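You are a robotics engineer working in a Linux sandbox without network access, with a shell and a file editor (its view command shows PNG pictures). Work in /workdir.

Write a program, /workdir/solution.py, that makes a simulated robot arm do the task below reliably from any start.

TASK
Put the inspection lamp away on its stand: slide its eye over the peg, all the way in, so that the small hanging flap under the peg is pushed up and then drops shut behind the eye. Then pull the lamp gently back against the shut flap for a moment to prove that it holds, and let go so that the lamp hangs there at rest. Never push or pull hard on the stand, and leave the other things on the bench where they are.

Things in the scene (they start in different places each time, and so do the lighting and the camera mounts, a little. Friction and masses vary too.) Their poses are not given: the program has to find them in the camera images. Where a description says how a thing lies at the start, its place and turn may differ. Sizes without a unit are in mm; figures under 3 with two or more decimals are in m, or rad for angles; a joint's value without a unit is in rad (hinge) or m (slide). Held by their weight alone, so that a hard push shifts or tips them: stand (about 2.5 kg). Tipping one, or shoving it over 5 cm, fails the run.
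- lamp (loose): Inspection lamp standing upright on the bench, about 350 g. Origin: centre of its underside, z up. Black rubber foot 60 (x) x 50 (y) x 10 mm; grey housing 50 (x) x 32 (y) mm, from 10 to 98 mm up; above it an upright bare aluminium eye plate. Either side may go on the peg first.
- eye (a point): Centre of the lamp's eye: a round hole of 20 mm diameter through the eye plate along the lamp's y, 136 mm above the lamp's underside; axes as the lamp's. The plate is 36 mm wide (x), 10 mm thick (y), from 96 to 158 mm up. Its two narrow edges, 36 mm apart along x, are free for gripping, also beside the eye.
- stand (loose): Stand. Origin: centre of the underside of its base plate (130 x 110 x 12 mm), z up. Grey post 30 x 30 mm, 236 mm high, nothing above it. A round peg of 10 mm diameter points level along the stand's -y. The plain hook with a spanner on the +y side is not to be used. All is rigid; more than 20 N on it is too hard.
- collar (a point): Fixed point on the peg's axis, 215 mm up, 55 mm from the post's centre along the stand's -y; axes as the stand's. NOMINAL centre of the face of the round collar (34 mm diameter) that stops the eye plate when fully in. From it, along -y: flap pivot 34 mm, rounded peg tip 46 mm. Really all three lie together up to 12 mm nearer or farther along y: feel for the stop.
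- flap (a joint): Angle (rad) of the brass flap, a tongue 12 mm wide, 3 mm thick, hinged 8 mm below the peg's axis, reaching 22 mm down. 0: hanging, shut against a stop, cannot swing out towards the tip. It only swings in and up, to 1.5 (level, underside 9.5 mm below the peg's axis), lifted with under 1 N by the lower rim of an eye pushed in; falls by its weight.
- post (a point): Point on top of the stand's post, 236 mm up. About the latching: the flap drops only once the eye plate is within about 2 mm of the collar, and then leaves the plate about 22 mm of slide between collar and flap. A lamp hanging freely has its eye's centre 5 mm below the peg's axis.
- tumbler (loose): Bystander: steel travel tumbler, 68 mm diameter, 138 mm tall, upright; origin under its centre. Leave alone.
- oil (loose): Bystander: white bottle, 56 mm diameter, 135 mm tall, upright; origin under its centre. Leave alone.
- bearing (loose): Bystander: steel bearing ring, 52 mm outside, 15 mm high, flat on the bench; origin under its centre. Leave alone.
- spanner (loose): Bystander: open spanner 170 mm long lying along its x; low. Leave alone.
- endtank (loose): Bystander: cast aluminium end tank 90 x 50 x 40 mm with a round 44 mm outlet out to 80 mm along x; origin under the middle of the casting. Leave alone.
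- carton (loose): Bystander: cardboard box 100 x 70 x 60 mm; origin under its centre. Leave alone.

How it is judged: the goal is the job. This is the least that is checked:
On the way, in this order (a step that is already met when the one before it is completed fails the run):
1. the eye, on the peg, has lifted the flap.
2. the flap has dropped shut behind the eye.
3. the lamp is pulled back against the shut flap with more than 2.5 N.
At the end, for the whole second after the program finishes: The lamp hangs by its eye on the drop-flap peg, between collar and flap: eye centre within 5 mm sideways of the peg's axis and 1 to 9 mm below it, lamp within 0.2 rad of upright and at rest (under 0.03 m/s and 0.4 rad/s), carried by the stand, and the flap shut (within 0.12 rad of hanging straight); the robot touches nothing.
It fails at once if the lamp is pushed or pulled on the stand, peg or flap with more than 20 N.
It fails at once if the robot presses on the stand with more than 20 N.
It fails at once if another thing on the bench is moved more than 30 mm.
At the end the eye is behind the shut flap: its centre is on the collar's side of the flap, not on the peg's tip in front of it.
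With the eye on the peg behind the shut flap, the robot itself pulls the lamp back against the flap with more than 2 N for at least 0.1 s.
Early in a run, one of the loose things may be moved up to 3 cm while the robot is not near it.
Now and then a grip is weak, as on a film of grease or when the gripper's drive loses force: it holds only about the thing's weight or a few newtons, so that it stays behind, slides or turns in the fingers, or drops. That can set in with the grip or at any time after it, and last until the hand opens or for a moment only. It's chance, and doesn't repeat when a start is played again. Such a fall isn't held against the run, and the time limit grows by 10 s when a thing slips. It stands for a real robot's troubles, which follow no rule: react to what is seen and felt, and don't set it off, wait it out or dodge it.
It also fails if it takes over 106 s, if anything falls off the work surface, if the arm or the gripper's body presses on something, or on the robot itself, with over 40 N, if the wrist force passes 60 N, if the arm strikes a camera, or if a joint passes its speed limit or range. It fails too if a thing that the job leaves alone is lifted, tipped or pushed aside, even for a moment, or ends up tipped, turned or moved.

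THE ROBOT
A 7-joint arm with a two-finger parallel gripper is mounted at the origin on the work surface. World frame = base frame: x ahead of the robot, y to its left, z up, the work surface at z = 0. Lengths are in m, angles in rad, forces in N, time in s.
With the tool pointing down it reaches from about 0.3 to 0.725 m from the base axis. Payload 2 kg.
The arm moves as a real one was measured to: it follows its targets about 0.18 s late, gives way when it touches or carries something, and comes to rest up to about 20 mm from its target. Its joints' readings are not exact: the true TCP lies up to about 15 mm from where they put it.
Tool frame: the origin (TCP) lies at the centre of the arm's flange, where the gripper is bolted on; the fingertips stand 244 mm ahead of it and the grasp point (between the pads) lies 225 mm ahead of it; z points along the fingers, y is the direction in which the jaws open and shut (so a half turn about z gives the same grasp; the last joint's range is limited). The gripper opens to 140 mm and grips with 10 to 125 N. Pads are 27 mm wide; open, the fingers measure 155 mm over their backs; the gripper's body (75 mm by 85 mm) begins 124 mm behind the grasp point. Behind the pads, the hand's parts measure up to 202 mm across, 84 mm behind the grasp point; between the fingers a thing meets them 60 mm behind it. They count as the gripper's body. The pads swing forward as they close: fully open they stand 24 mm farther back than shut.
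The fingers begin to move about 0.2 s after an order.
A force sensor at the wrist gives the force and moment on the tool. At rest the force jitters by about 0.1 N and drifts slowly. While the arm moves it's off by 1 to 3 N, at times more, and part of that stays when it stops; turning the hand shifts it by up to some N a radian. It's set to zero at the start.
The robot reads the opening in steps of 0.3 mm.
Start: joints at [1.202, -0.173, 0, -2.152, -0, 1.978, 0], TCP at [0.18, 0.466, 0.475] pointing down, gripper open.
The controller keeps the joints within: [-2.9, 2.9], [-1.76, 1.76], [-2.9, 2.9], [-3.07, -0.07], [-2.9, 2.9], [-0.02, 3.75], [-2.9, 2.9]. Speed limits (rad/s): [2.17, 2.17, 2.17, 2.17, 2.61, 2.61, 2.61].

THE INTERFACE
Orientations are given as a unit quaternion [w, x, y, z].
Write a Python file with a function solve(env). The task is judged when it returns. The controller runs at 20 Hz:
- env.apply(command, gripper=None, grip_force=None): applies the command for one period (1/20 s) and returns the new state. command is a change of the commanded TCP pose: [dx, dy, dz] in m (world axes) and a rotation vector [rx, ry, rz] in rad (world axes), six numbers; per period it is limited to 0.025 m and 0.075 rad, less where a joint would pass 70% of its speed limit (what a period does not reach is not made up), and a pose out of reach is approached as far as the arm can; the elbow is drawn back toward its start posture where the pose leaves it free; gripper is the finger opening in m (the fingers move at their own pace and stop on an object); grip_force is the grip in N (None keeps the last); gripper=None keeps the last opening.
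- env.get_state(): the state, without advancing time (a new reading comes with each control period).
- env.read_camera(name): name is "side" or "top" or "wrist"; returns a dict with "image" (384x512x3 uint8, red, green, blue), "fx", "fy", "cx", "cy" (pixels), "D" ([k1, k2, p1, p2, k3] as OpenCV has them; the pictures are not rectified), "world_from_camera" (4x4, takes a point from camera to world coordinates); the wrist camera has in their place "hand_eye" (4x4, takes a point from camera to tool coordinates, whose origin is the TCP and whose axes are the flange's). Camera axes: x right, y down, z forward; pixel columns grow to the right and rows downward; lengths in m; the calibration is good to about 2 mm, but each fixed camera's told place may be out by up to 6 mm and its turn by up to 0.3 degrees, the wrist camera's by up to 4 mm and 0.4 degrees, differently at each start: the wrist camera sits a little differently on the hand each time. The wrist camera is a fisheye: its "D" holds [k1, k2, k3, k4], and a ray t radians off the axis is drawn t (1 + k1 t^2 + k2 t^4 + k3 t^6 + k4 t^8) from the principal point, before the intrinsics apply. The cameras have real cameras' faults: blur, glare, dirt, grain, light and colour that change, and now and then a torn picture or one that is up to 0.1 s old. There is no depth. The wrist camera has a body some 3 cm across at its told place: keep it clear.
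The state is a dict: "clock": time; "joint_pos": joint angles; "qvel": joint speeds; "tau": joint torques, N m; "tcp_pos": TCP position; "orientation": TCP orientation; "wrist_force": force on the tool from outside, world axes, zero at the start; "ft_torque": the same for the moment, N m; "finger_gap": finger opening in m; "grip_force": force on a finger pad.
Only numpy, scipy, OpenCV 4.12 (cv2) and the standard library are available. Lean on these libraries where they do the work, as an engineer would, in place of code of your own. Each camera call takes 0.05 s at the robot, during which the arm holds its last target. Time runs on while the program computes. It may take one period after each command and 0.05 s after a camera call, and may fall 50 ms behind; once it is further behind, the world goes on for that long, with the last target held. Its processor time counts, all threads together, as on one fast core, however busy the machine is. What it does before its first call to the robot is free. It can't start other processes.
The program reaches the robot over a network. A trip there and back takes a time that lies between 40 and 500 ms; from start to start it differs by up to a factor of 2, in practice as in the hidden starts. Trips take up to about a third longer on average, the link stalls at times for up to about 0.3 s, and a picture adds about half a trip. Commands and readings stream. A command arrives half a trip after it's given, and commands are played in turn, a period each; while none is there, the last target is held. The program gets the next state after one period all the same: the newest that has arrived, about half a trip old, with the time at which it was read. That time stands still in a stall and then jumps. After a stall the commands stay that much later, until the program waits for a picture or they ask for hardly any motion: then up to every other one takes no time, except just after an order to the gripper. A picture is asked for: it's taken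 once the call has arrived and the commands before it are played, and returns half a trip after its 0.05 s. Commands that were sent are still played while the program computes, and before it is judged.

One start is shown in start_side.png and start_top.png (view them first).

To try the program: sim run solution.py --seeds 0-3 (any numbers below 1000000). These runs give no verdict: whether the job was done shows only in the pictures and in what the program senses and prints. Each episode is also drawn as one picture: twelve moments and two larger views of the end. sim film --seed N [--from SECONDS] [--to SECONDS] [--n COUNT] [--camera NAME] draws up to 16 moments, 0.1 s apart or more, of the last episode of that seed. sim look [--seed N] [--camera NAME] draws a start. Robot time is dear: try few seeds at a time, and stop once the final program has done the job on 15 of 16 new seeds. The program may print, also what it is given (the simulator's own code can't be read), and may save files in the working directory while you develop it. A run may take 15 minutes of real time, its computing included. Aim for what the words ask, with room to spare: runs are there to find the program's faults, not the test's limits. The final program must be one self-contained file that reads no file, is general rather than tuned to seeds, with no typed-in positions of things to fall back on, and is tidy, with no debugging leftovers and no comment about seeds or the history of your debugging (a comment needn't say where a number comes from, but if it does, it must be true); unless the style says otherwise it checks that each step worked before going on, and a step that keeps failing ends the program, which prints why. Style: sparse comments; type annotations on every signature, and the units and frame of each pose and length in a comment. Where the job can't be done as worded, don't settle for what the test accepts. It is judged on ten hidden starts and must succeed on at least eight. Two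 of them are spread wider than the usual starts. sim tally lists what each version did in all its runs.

View /workdir/start_side.png

View /workdir/start_top.png

```bash
cd /workdir; ls -la; sim --help; sim run --help; sim look --help; sim film --help; nproc; python3 -c "import cv2,scipy,numpy,sys;print(cv2.__version__,scipy.__version__,numpy.__version__,sys.version)"; pip list 2>/dev/null
```

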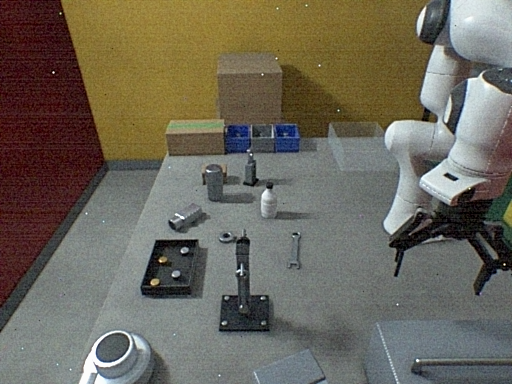

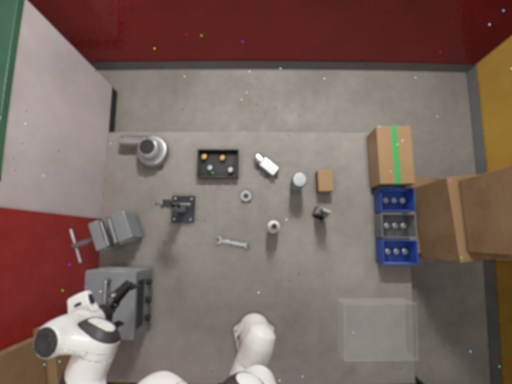

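```text
total 568
drwxr-xr-x  3 agent agent   4096 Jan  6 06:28 .
drwxr-xr-x 23 root  root    4096 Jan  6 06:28 ..
drwxr-xr-x  2 agent agent   4096 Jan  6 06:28 pics
-rw-r--r--  1 agent agent 363258 Jan  1  1970 start_side.png
-rw-r--r--  1 agent agent 202553 Jan  1  1970 start_top.png
usage: sim [-h] {run,look,film,tally} ...

positional arguments:
  {run,look,film,tally}

options:
  -h, --help            show this help message and exit
usage: sim run [-h] [--seeds SEEDS] [--film] program

positional arguments:
  program

options:
  -h, --help     show this help message and exit
  --seeds SEEDS
  --film
usage: sim look [-h] [--seed SEED] [--camera CAMERA]

options:
  -h, --help       show this help message and exit
  --seed SEED
  --camera CAMERA
usage: sim film [-h] [--seed SEED] [--from START] [--to STOP] [--n N]
                [--camera CAMERA]

options:
  -h, --help       show this help message and exit
  --seed SEED
  --from START
  --to STOP
  --n N
  --camera CAMERA
4
4.12.0 1.16.1 2.3.5 3.13.15 (main, Aug  5 2026, 12:25:43) [GCC 15.3.0]
```

```bash
cd /workdir; for s in 0 1 2 3; do for c in side top wrist; do sim look --seed $s --camera $c; done; done; ls -la pics; sim tally
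```

```text
picture: /workdir/pics/look_1.png
picture: /workdir/pics/look_2.png
picture: /workdir/pics/look_3.png
picture: /workdir/pics/look_4.png
picture: /workdir/pics/look_5.png
picture: /workdir/pics/look_6.png
picture: /workdir/pics/look_7.png
picture: /workdir/pics/look_8.png
picture: /workdir/pics/look_9.png
picture: /workdir/pics/look_10.png
picture: /workdir/pics/look_11.png
picture: /workdir/pics/look_12.png
total 2708
drwxr-xr-x 2 agent agent   4096 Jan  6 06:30 .
drwxr-xr-x 3 agent agent   4096 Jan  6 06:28 ..
-rw-r--r-- 1 agent agent 240613 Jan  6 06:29 look_1.png
-rw-r--r-- 1 agent agent 250041 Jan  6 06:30 look_10.png
-rw-r--r-- 1 agent agent 218995 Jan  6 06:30 look_11.png
-rw-r--r-- 1 agent agent 217634 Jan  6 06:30 look_12.png
-rw-r--r-- 1 agent agent 199378 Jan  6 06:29 look_2.png
-rw-r--r-- 1 agent agent 238880 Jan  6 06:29 look_3.png
-rw-r--r-- 1 agent agent 244851 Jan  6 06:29 look_4.png
-rw-r--r-- 1 agent agent 198927 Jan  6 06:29 look_5.png
-rw-r--r-- 1 agent agent 245611 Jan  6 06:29 look_6.png
-rw-r--r-- 1 agent agent 233292 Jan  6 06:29 look_7.png
-rw-r--r-- 1 agent agent 249199 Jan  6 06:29 look_8.png
-rw-r--r-- 1 agent agent 208269 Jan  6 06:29 look_9.png
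no runs yet
```

```bash
cd /workdir; mkdir -p dev; python3 -c "
import cv2,numpy as np
im=[cv2.imread(f'pics/look_{i}.png') for i in range(1,13)]
print([i.shape for i in im])
cv2.imwrite('dev/m.png',np.vstack([np.hstack(im[3*i:3*i+3]) for i in range(4)]))"
```

View /workdir/dev/m.png

```text
[(384, 512, 3), (384, 512, 3), (384, 512, 3), (384, 512, 3), (384, 512, 3), (384, 512, 3), (384, 512, 3), (384, 512, 3), (384, 512, 3), (384, 512, 3), (384, 512, 3), (384, 512, 3)]
```

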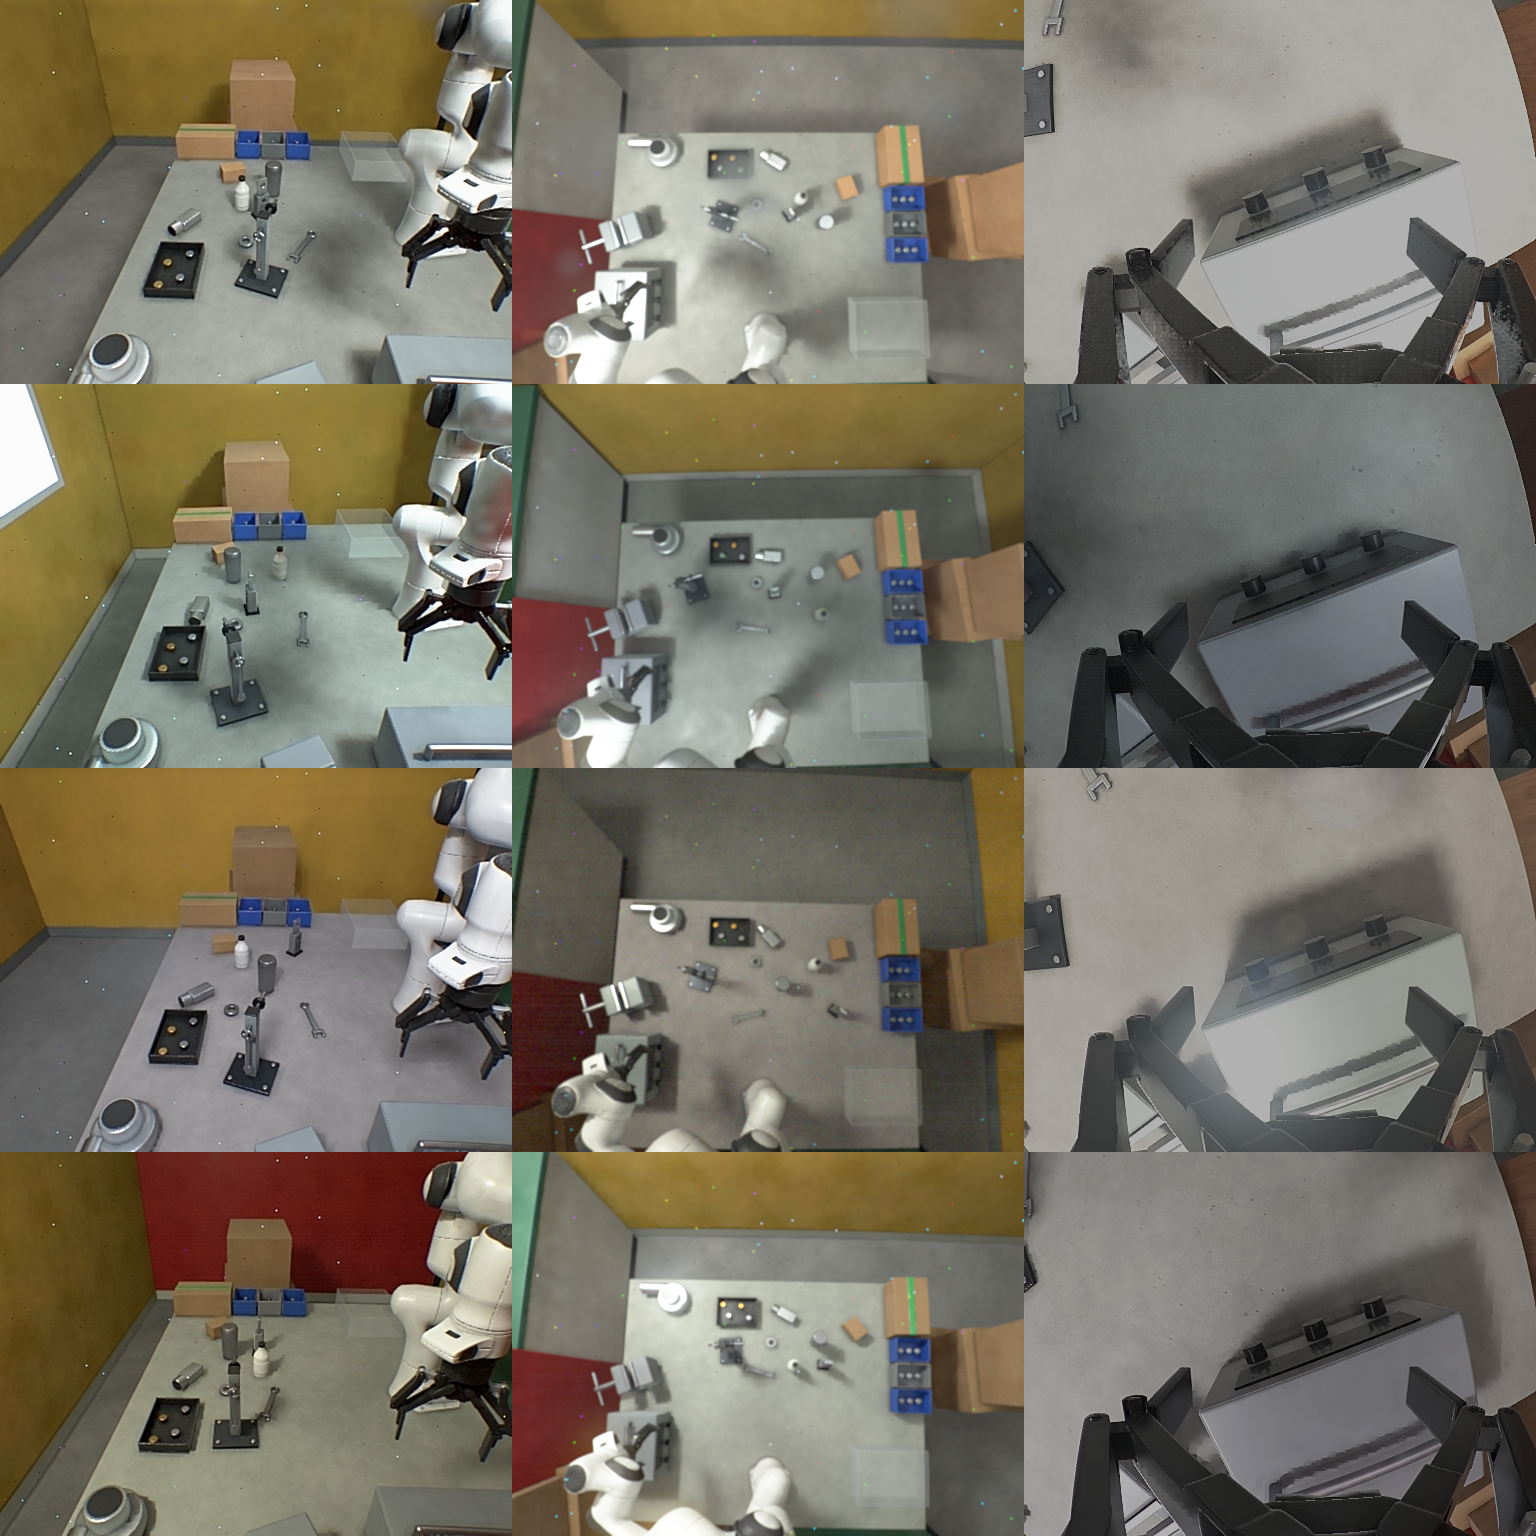

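```bash
cd /workdir; cat > dev/probe1.py <<'E'
import numpy as np, cv2, pickle, time, os
from scipy.spatial.transform import Rotation as Rot
def R_of(q): return Rot.from_quat([q[1],q[2],q[3],q[0]]).as_matrix()
def down(yaw): return Rot.from_euler('z',yaw).as_matrix()@np.diag([1,-1,-1.])
def solve(env):
    s=env.get_state(); print(s)
    log=[];pics=[]
    P=np.array(s['tcp_pos']);R=R_of(s['orientation'])
    def snap(n):
        t=env.get_state()['clock'];c=env.read_camera(n); s=env.get_state(); pics.append((n,c,s)); print(n,t,s['clock']); return c
    for n in ('side','top','wrist'):
        c=snap(n); print({k:v for k,v in c.items() if k!='image'})
    def go(p,r,T,g=None,wait=20):
        nonlocal P,R
        n=int(T*20);p0=P.copy();r0=R.copy();rv=Rot.from_matrix(r@r0.T).as_rotvec();p=np.array(p);u0=0
        for i in range(n+wait):
            u=min(1,(i+1)/n);u=u*u*(3-2*u)
            s=env.apply(np.r_[(p-p0)*(u-u0),rv*(u-u0)],gripper=g);u0=u
            log.append((p0+(p-p0)*u,Rot.from_rotvec(rv*u).as_matrix()@r0,s))
        P=p;R=r
        print('go',p,np.round((s['tcp_pos']-p)*1000,1),np.round(Rot.from_matrix(R_of(s['orientation'])@r.T).as_rotvec(),4),np.round(s['wrist_force'],2),np.round(s['joint_pos'],2))
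    go([.18,.466,.58],R,1,wait=0)
    for p,y in (([.42,.25,.58],.5),([.45,.1,.58],0),([.45,-.1,.58],0),([.45,-.25,.58],0),([.52,-.1,.58],np.pi/2),([.52,0.05,.58],np.pi/2),([.52,0.15,.55],np.pi/2),([.52,0.1,.55],0),([.52,0.05,.58],-np.pi/2)):
        go(p,down(y),2.5); snap('wrist')
    snap('top');snap('side')
    go(P,R,.1,g=0.036,wait=40);snap('wrist')
    go(P,R,.1,g=0.0,wait=30);snap('wrist')
    pickle.dump((log,pics),open(f'/workdir/dev/p1_{len([f for f in os.listdir("/workdir/dev") if f.startswith("p1_")])}.pkl','wb'))
E
time sim run dev/probe1.py --seeds 0; ls dev
```

```text
seed 0: ran (47.78 s)
  peaks (forces smoothed over 0.04 s; joint_speed as a share of its limit): {'wrist_N': 0.98, 'joint_speed': 0.34}
  printed:
    {'clock': 0.0, 'joint_pos': array([ 1.20199832e+00, -1.68217957e-01,  2.76345548e-06, -2.15215304e+00,
           -6.90125394e-08,  1.97838620e+00,  2.66195973e-06]), 'qvel': array([-0.00286927, -0.00147173, -0.00241891, -0.0002464 ,  0.0014815 ,
            0.00376432,  0.00027734]), 'tau': array([-6.34285548e-03, -2.65065488e+01, -1.98815042e-01,  2.44688212e+01,
            6.55471599e-01,  2.71849469e+00,  1.80364221e-02]), 'tcp_pos': array([0.18047985, 0.46698643, 0.47228779]), 'orientation': array([ 0.00156908,  0.82476784,  0.56546469, -0.00228812]), 'wrist_force': array([0., 0., 0.]), 'ft_torque': array([-0.00159525, -0.00103186, -0.0023995 ]), 'grip_force': 0.0, 'finger_gap': 0.14005800000000002}
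    side 0.0 0.4
    {'fx': 351.8186666666667, 'fy': 351.8186666666667, 'cx': 255.5, 'cy': 191.5, 'D': array([-0.05,  0.06,  0.  ,  0.  ,  0.  ]), 'world_from_camera': array([[-0.99955786, -0.02756646,  0.01114365,  0.53623164],
           [-0.0241404 ,  0.53357582, -0.84540765,  0.9336168 ],
           [ 0.01735892, -0.84530287, -0.53400536,  0.76257976],
           [ 0.        ,  0.        ,  0.        ,  1.        ]])}
    top 0.4 0.95
    {'fx': 265.8285714285714, 'fy': 265.8285714285714, 'cx': 260.5285714285714, 'cy': 208.4142857142857, 'D': array([-0.0284,  0.    ,  0.    ,  0.    ,  0.    ]), 'world_from_camera': array([[-0.00733676, -0.99325721,  0.11569911,  0.41536246],
           [-0.99997117,  0.00706107, -0.00279249, -0.03271873],
           [ 0.0019567 , -0.11571626, -0.99328038,  1.28725532],
           [ 0.        ,  0.        ,  0.        ,  1.        ]])}
    wrist 0.95 1.6083
    {'fx': 335.44000000000005, 'fy': 335.20000000000005, 'cx': 255.5, 'cy': 191.5, 'D': array([-0.012,  0.   ,  0.   ,  0.   ]), 'hand_eye': array([[ 9.75453317e-04,  9.76078564e-01,  2.17415927e-01,
            -7.26139590e-02],
           [-9.99999231e-01,  1.11859036e-03, -5.35285113e-04,
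             1.44345394e-02],
           [-7.65679686e-04, -2.17415238e-01,  9.76078905e-01,
             2.03979628e-02],
           [ 0.00000000e+00,  0.00000000e+00,  0.00000000e+00,
             1.00000000e+00]])}
    go [0.18  0.466 0.58 ] [  1.3   3.2 -82.2] [ 0.0026 -0.001  -0.    ] [-0.6  -0.01 -0.23] [ 1.2  -0.18 -0.   -2.09  0.    1.92  0.  ]
    go [0.42 0.25 0.58] [-4.1 -3.2 -4.2] [0.0052 0.0073 0.0195] [ 0.34  0.09 -0.02] [ 0.75 -0.25 -0.19 -1.97 -0.04  1.72  0.05]
    wrist 6.075 6.7333
    go [0.45 0.1  0.58] [ 8.3  1.3 -2.1] [-0.0016 -0.0013  0.0189] [ 0.31 -0.35  0.09] [ 0.37 -0.29 -0.13 -2.01 -0.04  1.72  0.23]
    wrist 10.225 10.8833
    go [ 0.45 -0.1   0.58] [-1.7  1.9 -2.1] [ 0.0037 -0.0034 -0.0175] [ 0.64 -0.64 -0.03] [-0.01 -0.33 -0.18 -2.04 -0.05  1.72 -0.15]
    wrist 14.3917 14.975
    go [ 0.45 -0.25  0.58] [-4.5  3.7 -3.6] [-0.0092  0.0049 -0.0163] [ 0.64 -0.77  0.02] [-0.33 -0.17 -0.16 -1.88 -0.04  1.72 -0.46]
    wrist 18.5 19.1417
    go [ 0.52 -0.1   0.58] [-4.7 -0.1 -4.7] [-0.0083  0.0005 -0.0199] [-0.49  0.15  0.03] [-0.21 -0.12  0.02 -1.83 -0.01  1.72 -1.74]
    wrist 22.6083 23.275
    go [0.52 0.05 0.58] [ 2.7 -1.3 -5.1] [-0.0042 -0.      0.02  ] [-0.46 -0.25 -0.06] [-0.02 -0.12  0.11 -1.83  0.01  1.72 -1.51]
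    wrist 26.7833 27.5583
    go [0.52 0.15 0.55] [-1.  -1.7  0.2] [-0.0022  0.0142  0.0196] [-0.48 -0.08  0.18] [ 0.17 -0.07  0.1  -1.84  0.01  1.76 -1.32]
    wrist 31.075 31.8167
    go [0.52 0.1  0.55] [ 6.4  2.4 -2.3] [0.0034 0.0157 0.0205] [ 0.64 -0.49 -0.18] [ 0.16 -0.08  0.03 -1.86  0.01  1.76  0.17]
    wrist 35.3917 36.0
    go [0.52 0.05 0.58] [ 3.   2.2 -8.1] [0.0063 0.0003 0.0208] [-0.22 -1.2   0.05] [ 0.08 -0.12  0.02 -1.84  0.01  1.73  1.65]
    wrist 39.5 40.125
    top 40.125 40.7167
    side 40.7167 41.275
    go [0.52 0.05 0.58] [ 3.1  0.9 -8.1] [0.0065 0.0004 0.0184] [ 0.05 -1.24 -0.04] [ 0.08 -0.12  0.02 -1.84  0.01  1.73  1.65]
    wrist 43.4333 44.0583
    go [0.52 0.05 0.58] [ 3.2  0.5 -8.1] [0.0066 0.0004 0.0176] [-0.11 -1.59 -0.12] [ 0.08 -0.12  0.02 -1.84  0.01  1.73  1.65]
    wrist 45.5583 46.3083
seed 0 drawn, picture: /workdir/pics/film_1_0.png
1 run
m.png
p1_0.pkl
probe1.py

real	2m34.251s
user	0m0.063s
sys	0m0.030s
```

```bash
cd /workdir; python3 -c "
import cv2,numpy as np,pickle
log,pics=pickle.load(open('dev/p1_0.pkl','rb'))
im=[c['image'][:,:,::-1] for n,c,s in pics if n=='wrist']
print(len(im))
cv2.imwrite('dev/m.png',np.vstack([np.hstack(im[3*i:3*i+3]) for i in range(4)]))
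for i in range(0,160,2):
  p,R,s=log[i];print(i,round(s['clock'],2),np.round(p,4),np.round(s['tcp_pos'],4),np.round(s['wrist_force'],2))
for p,R,s in log[-74:]: print(round(s['clock'],2),round(s['finger_gap'],4),round(s['grip_force'],1),end=' | ')
"
```

View /workdir/dev/m.png

View /workdir/pics/film_1_0.png

```text
12
0 1.63 [0.1805 0.467  0.4731] [0.1805 0.467  0.4723] [-0.01 -0.08  0.06]
2 1.72 [0.1805 0.4669 0.4788] [0.1805 0.467  0.4723] [0.13 0.05 0.01]
4 1.84 [0.1804 0.4668 0.4891] [0.1805 0.467  0.4723] [ 0.02 -0.02 -0.01]
6 1.96 [0.1803 0.4667 0.5026] [0.1805 0.467  0.4723] [ 0.08 -0.07 -0.03]
8 2.02 [0.1803 0.4666 0.5181] [0.1805 0.467  0.4723] [ 0.01  0.07 -0.03]
10 2.14 [0.1802 0.4664 0.5342] [0.1805 0.467  0.4723] [0.14 0.04 0.01]
12 2.25 [0.1801 0.4663 0.5497] [0.1805 0.467  0.4723] [ 0.02 -0.12 -0.28]
14 2.35 [0.1801 0.4662 0.5632] [0.1807 0.4676 0.4743] [ 0.07  0.   -1.33]
16 2.42 [0.18   0.4661 0.5735] [0.181  0.4683 0.4783] [ 0.15  0.29 -1.1 ]
18 2.55 [0.18   0.466  0.5792] [0.1813 0.4691 0.4939] [-0.19  0.2  -0.74]
20 2.62 [0.1803 0.4657 0.58  ] [0.1813 0.4691 0.506 ] [ 0.26 -0.24 -0.47]
22 2.74 [0.1825 0.4638 0.58  ] [0.181  0.4683 0.5263] [ 0.51  1.4  -1.33]
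24 2.84 [0.1867 0.46   0.58  ] [0.1806 0.4674 0.5425] [-0.23 -0.23  0.54]
26 2.9 [0.1928 0.4545 0.58  ] [0.1805 0.467  0.5509] [ 0.35 -0.69  0.85]
28 3.03 [0.2005 0.4475 0.58  ] [0.1803 0.4666 0.5661] [ 0.39 -0.53  1.81]
30 3.14 [0.2097 0.4392 0.58  ] [0.1803 0.4665 0.5729] [-0.08 -0.04  0.75]
32 3.2 [0.2202 0.4298 0.58  ] [0.1803 0.4664 0.5744] [-0.21 -0.2   0.44]
34 3.34 [0.2318 0.4193 0.58  ] [0.1815 0.4658 0.5746] [-0.57 -0.17 -0.17]
36 3.42 [0.2444 0.4081 0.58  ] [0.1846 0.4644 0.5745] [-1.12  0.26  0.31]
38 3.56 [0.2576 0.3961 0.58  ] [0.1943 0.4599 0.5745] [ 0.17 -0.86 -0.78]
40 3.65 [0.2714 0.3837 0.58  ] [0.2033 0.455  0.5751] [-0.96  0.28 -0.8 ]
42 3.73 [0.2856 0.3709 0.58  ] [0.2125 0.4492 0.5761] [-0.26  0.28  0.21]
44 3.85 [0.3   0.358 0.58 ] [0.2263 0.4388 0.577 ] [1.01 0.09 0.27]
46 3.96 [0.3144 0.3451 0.58  ] [0.2398 0.4271 0.5776] [-0.42  1.15 -0.45]
48 4.03 [0.3286 0.3323 0.58  ] [0.2496 0.4183 0.5778] [-0.86  0.5   0.81]
50 4.14 [0.3424 0.3199 0.58  ] [0.2643 0.4047 0.578 ] [ 0.21 -1.85 -0.74]
52 4.25 [0.3556 0.3079 0.58  ] [0.2795 0.3906 0.5781] [ 0.16 -1.18  0.8 ]
54 4.32 [0.3682 0.2967 0.58  ] [0.2891 0.3817 0.5781] [ 0.33 -0.03  0.06]
56 4.46 [0.3798 0.2862 0.58  ] [0.3097 0.3625 0.578 ] [ 1.29  0.88 -1.17]
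58 4.54 [0.3903 0.2768 0.58  ] [0.3217 0.3512 0.5779] [ 1.31  1.21 -0.85]
60 4.66 [0.3995 0.2685 0.58  ] [0.3381 0.3356 0.5777] [ 1.15 -1.07 -0.6 ]
62 4.75 [0.4072 0.2615 0.58  ] [0.35   0.3232 0.5774] [-0.21 -1.41  0.84]
64 4.85 [0.4133 0.256  0.58  ] [0.3621 0.31   0.5771] [ 0.79 -1.16 -0.59]
66 4.95 [0.4175 0.2522 0.58  ] [0.3728 0.2972 0.5768] [ 1.12 -0.15  0.01]
68 5.03 [0.4197 0.2503 0.58  ] [0.38   0.2881 0.5767] [ 1.23 -0.56 -0.51]
70 5.15 [0.42 0.25 0.58] [0.3903 0.2742 0.5764] [-1.4  -1.07 -1.43]
72 5.25 [0.42 0.25 0.58] [0.3971 0.2647 0.5762] [ 0.54 -2.23  0.46]
74 5.35 [0.42 0.25 0.58] [0.4031 0.2572 0.5762] [ 0.69 -0.57  0.73]
76 5.45 [0.42 0.25 0.58] [0.4084 0.2518 0.5761] [ 0.23 -0.62  0.23]
78 5.53 [0.42 0.25 0.58] [0.4116 0.2491 0.576 ] [ 0.49 -0.73  0.71]
80 5.64 [0.42 0.25 0.58] [0.4149 0.2466 0.5757] [ 0.14 -0.39 -0.09]
82 5.76 [0.42 0.25 0.58] [0.4163 0.246  0.5754] [ 0.69 -0.56 -0.  ]
84 5.84 [0.42 0.25 0.58] [0.4164 0.2462 0.5754] [ 0.64 -0.26 -0.18]
86 5.93 [0.42 0.25 0.58] [0.4162 0.2466 0.5756] [0.64 0.02 0.04]
88 6.03 [0.42 0.25 0.58] [0.4159 0.2468 0.5758] [ 0.46 -0.05 -0.04]
90 6.78 [0.42   0.2498 0.58  ] [0.4158 0.2468 0.576 ] [ 0.37 -0.1  -0.07]
92 6.87 [0.4203 0.2484 0.58  ] [0.4158 0.2468 0.576 ] [ 0.33 -0.   -0.1 ]
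94 6.97 [0.4208 0.2458 0.58  ] [0.4158 0.2468 0.576 ] [ 0.24 -0.05 -0.12]
96 7.08 [0.4216 0.242  0.58  ] [0.4158 0.2468 0.576 ] [ 0.35  0.01 -0.06]
98 7.17 [0.4226 0.2372 0.58  ] [0.4158 0.2468 0.576 ] [ 0.34  0.03 -0.02]
100 7.24 [0.4237 0.2314 0.58  ] [0.4158 0.2468 0.576 ] [ 0.45  0.12 -0.23]
102 7.38 [0.425  0.2249 0.58  ] [0.416  0.2464 0.5761] [ 0.53  0.07 -0.1 ]
104 7.47 [0.4265 0.2176 0.58  ] [0.4166 0.2453 0.5762] [ 0.09  0.32 -0.17]
106 7.58 [0.428  0.2098 0.58  ] [0.418  0.2428 0.5762] [ 0.65  0.33 -0.61]
108 7.67 [0.4297 0.2015 0.58  ] [0.42   0.2393 0.5763] [-0.38  0.03 -0.29]
110 7.78 [0.4314 0.1928 0.58  ] [0.4227 0.2345 0.5763] [ 0.71  0.59 -0.22]
112 7.87 [0.4332 0.184  0.58  ] [0.425  0.2302 0.5763] [0.66 0.07 0.52]
114 7.97 [0.435 0.175 0.58 ] [0.4281 0.2245 0.5763] [0.31 0.03 0.19]
116 8.07 [0.4368 0.166  0.58  ] [0.4316 0.2177 0.5763] [ 0.36  0.78 -0.3 ]
118 8.18 [0.4386 0.1572 0.58  ] [0.4349 0.2108 0.5764] [-0.32  0.52  0.04]
120 8.28 [0.4403 0.1485 0.58  ] [0.4383 0.2027 0.577 ] [ 1.19 -0.03 -0.38]
122 8.38 [0.442  0.1402 0.58  ] [0.4406 0.1952 0.5774] [ 0.15 -1.27  0.03]
124 8.47 [0.4435 0.1324 0.58  ] [0.4424 0.1873 0.5777] [-0.28 -0.57 -0.12]
126 8.57 [0.445  0.1251 0.58  ] [0.4442 0.1776 0.5779] [ 0.78 -0.69 -0.99]
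128 8.68 [0.4463 0.1186 0.58  ] [0.4457 0.1687 0.5781] [ 0.89 -1.08 -0.72]
130 8.72 [0.4474 0.1128 0.58  ] [0.4465 0.1643 0.5781] [ 1.53 -0.32  0.76]
132 8.83 [0.4484 0.108  0.58  ] [0.4482 0.1548 0.5782] [ 0.34 -0.23 -0.93]
134 8.96 [0.4492 0.1042 0.58  ] [0.4502 0.1442 0.5782] [ 0.11 -1.54 -0.16]
136 9.07 [0.4497 0.1016 0.58  ] [0.4519 0.1356 0.5781] [-0.13 -1.15  0.29]
138 9.17 [0.45   0.1002 0.58  ] [0.4533 0.1282 0.5781] [ 0.93 -0.83 -0.31]
140 9.27 [0.45 0.1  0.58] [0.4546 0.1216 0.578 ] [ 1.26 -0.76 -0.04]
142 9.38 [0.45 0.1  0.58] [0.4559 0.1149 0.578 ] [ 0.48 -0.94  0.38]
144 9.45 [0.45 0.1  0.58] [0.4565 0.1115 0.578 ] [ 0.7  -0.56  0.56]
146 9.56 [0.45 0.1  0.58] [0.4574 0.1069 0.5779] [ 0.9  -0.79 -0.21]
148 9.68 [0.45 0.1  0.58] [0.4582 0.1031 0.5779] [ 0.94 -1.02  0.18]
150 9.78 [0.45 0.1  0.58] [0.4586 0.1015 0.5778] [ 0.64 -0.71 -0.06]
152 9.85 [0.45 0.1  0.58] [0.4587 0.1009 0.5778] [ 0.71 -0.69  0.24]
154 9.98 [0.45 0.1  0.58] [0.4586 0.1009 0.5778] [ 0.45 -0.54  0.03]
156 10.05 [0.45 0.1  0.58] [0.4585 0.1011 0.5778] [ 0.47 -0.49  0.02]
158 10.18 [0.45 0.1  0.58] [0.4584 0.1013 0.5779] [ 0.63 -0.36  0.11]
41.38 0.1401 0.0 | 41.42 0.1401 0.0 | 41.48 0.1401 0.0 | 41.52 0.1401 0.0 | 41.59 0.1401 0.0 | 41.61 0.1401 0.0 | 41.66 0.1401 0.0 | 41.74 0.1401 0.0 | 41.79 0.1401 0.0 | 41.84 0.1401 0.0 | 41.88 0.1401 0.0 | 41.94 0.1342 0.0 | 41.99 0.1219 0.0 | 42.01 0.1177 0.0 | 42.06 0.1052 0.0 | 42.14 0.0843 0.0 | 42.19 0.0717 0.0 | 42.23 0.0614 0.0 | 42.28 0.0488 0.0 | 42.33 0.0374 0.0 | 42.38 0.036 0.0 | 42.43 0.036 0.0 | 42.49 0.036 0.0 | 42.54 0.036 0.0 | 42.58 0.036 0.0 | 42.62 0.036 0.0 | 42.67 0.036 0.0 | 42.72 0.036 0.0 | 42.77 0.036 0.0 | 42.78 0.036 0.0 | 42.83 0.036 0.0 | 42.92 0.036 0.0 | 42.97 0.036 0.0 | 43.03 0.036 0.0 | 43.08 0.036 0.0 | 43.1 0.036 0.0 | 43.15 0.036 0.0 | 43.23 0.036 0.0 | 43.29 0.036 0.0 | 43.32 0.036 0.0 | 43.37 0.036 0.0 | 43.43 0.036 0.0 | 44.12 0.036 0.0 | 44.17 0.036 0.0 | 44.2 0.036 0.0 | 44.25 0.036 0.0 | 44.32 0.036 0.0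 | 44.33 0.036 0.0 | 44.35 0.036 0.0 | 44.4 0.036 0.0 | 44.49 0.036 0.0 | 44.54 0.036 0.0 | 44.58 0.036 0.0 | 44.63 0.0321 0.0 | 44.68 0.0198 0.0 | 44.76 0.0017 0.0 | 44.8 0.0 0.0 | 44.85 0.0 0.0 | 44.91 0.0 0.0 | 44.97 0.0 0.0 | 45.02 0.0 0.0 | 45.05 0.0 0.0 | 45.1 0.0 0.0 | 45.12 0.0 0.0 | 45.16 0.0 0.0 | 45.26 0.0 0.0 | 45.27 0.0 0.0 | 45.33 0.0 0.0 | 45.41 0.0 0.0 | 45.42 0.0 0.0 | 45.48 0.0 0.0 | 45.56 0.0 0.0 | 45.56 0.0 0.0 | 45.56 0.0 0.0 |
```

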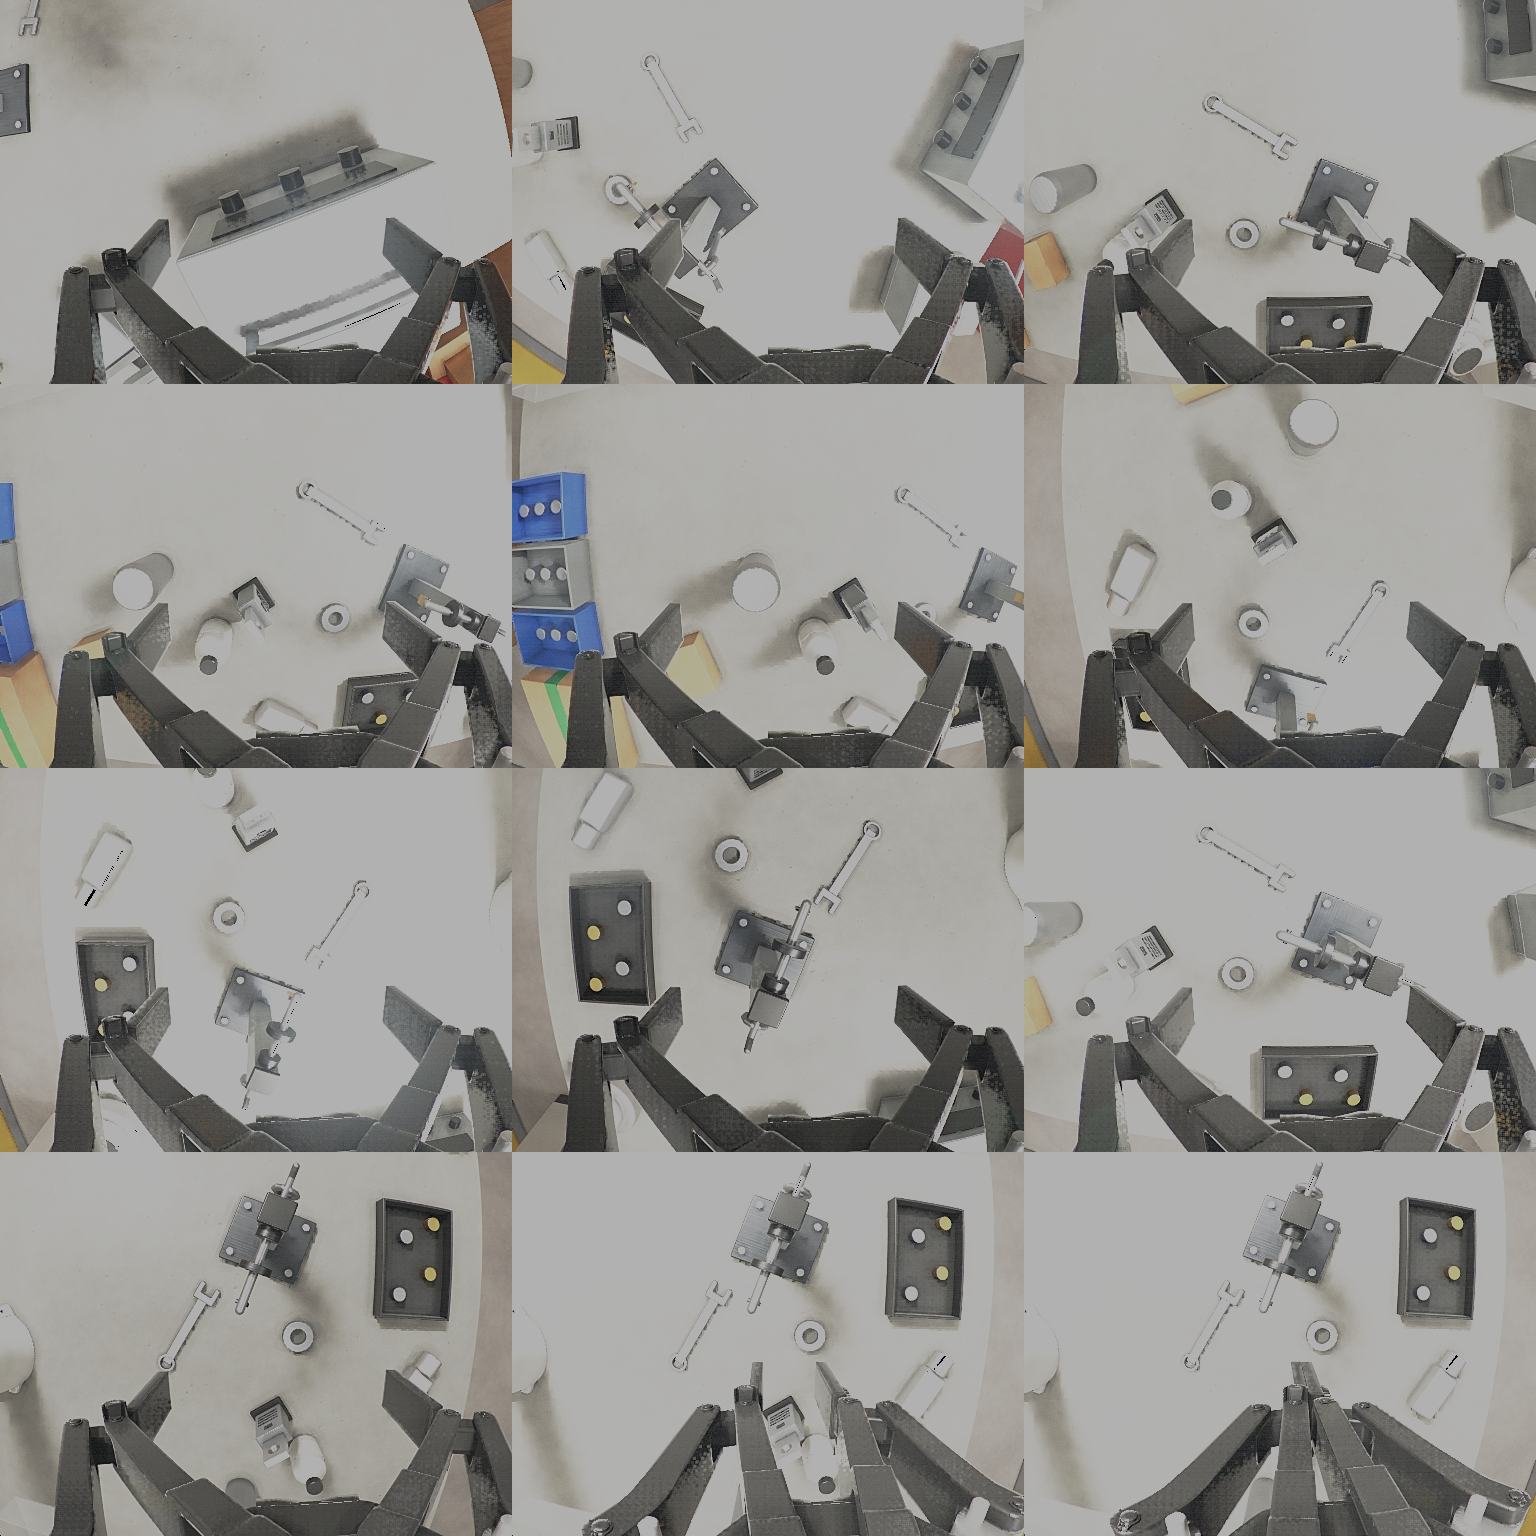

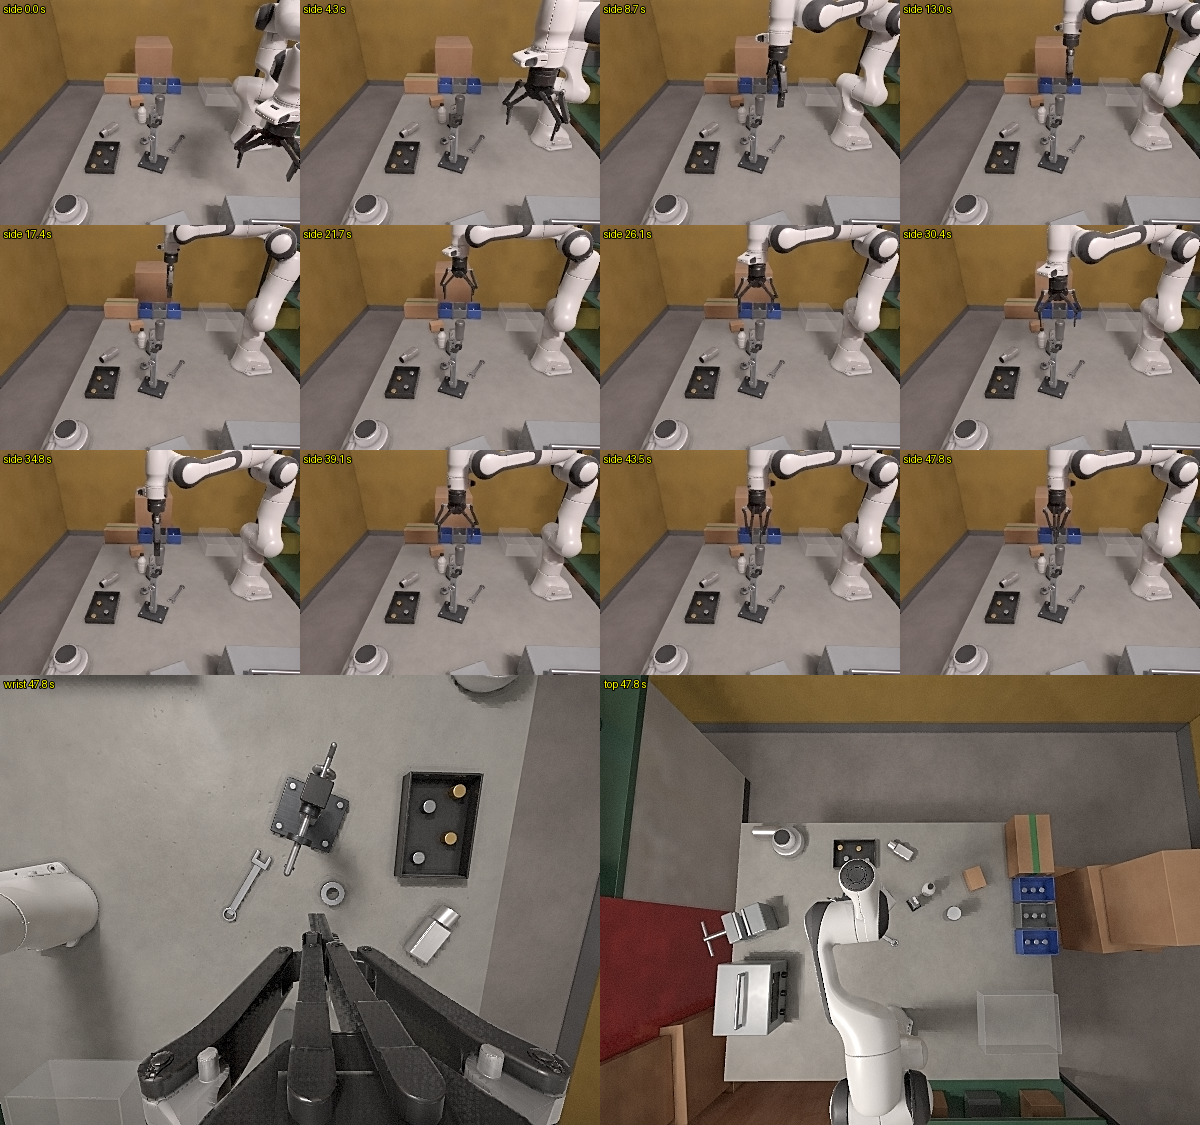

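```bash
cd /workdir; python3 -c "
import cv2,numpy as np,pickle
log,pics=pickle.load(open('dev/p1_0.pkl','rb'))
im=[c['image'][:,:,::-1] for n,c,s in pics if n=='wrist']
def cr(i,x,y,r=85): 
  return cv2.resize(cv2.getRectSubPix(np.ascontiguousarray(im[i]),(2*r,2*r),(x+.5,y+.5)),(510,510),interpolation=cv2.INTER_CUBIC)
a=[cr(9,265,85),cr(7,255,205),cr(2,310,220),cr(9,275,285,50),cr(2,120,225,50),cr(3,250,220,50),cr(5,250,155,50),cr(4,345,225,50),cr(1,40,135,50)]
cv2.imwrite('dev/m.png',np.clip(np.vstack([np.hstack(a[3*i:3*i+3]) for i in range(3)])*1.35,0,255))
"
```

View /workdir/dev/m.png

```text
[ WARN:0@1.134] global loadsave.cpp:1063 imwrite_ Unsupported depth image for selected encoder is fallbacked to CV_8U.
```

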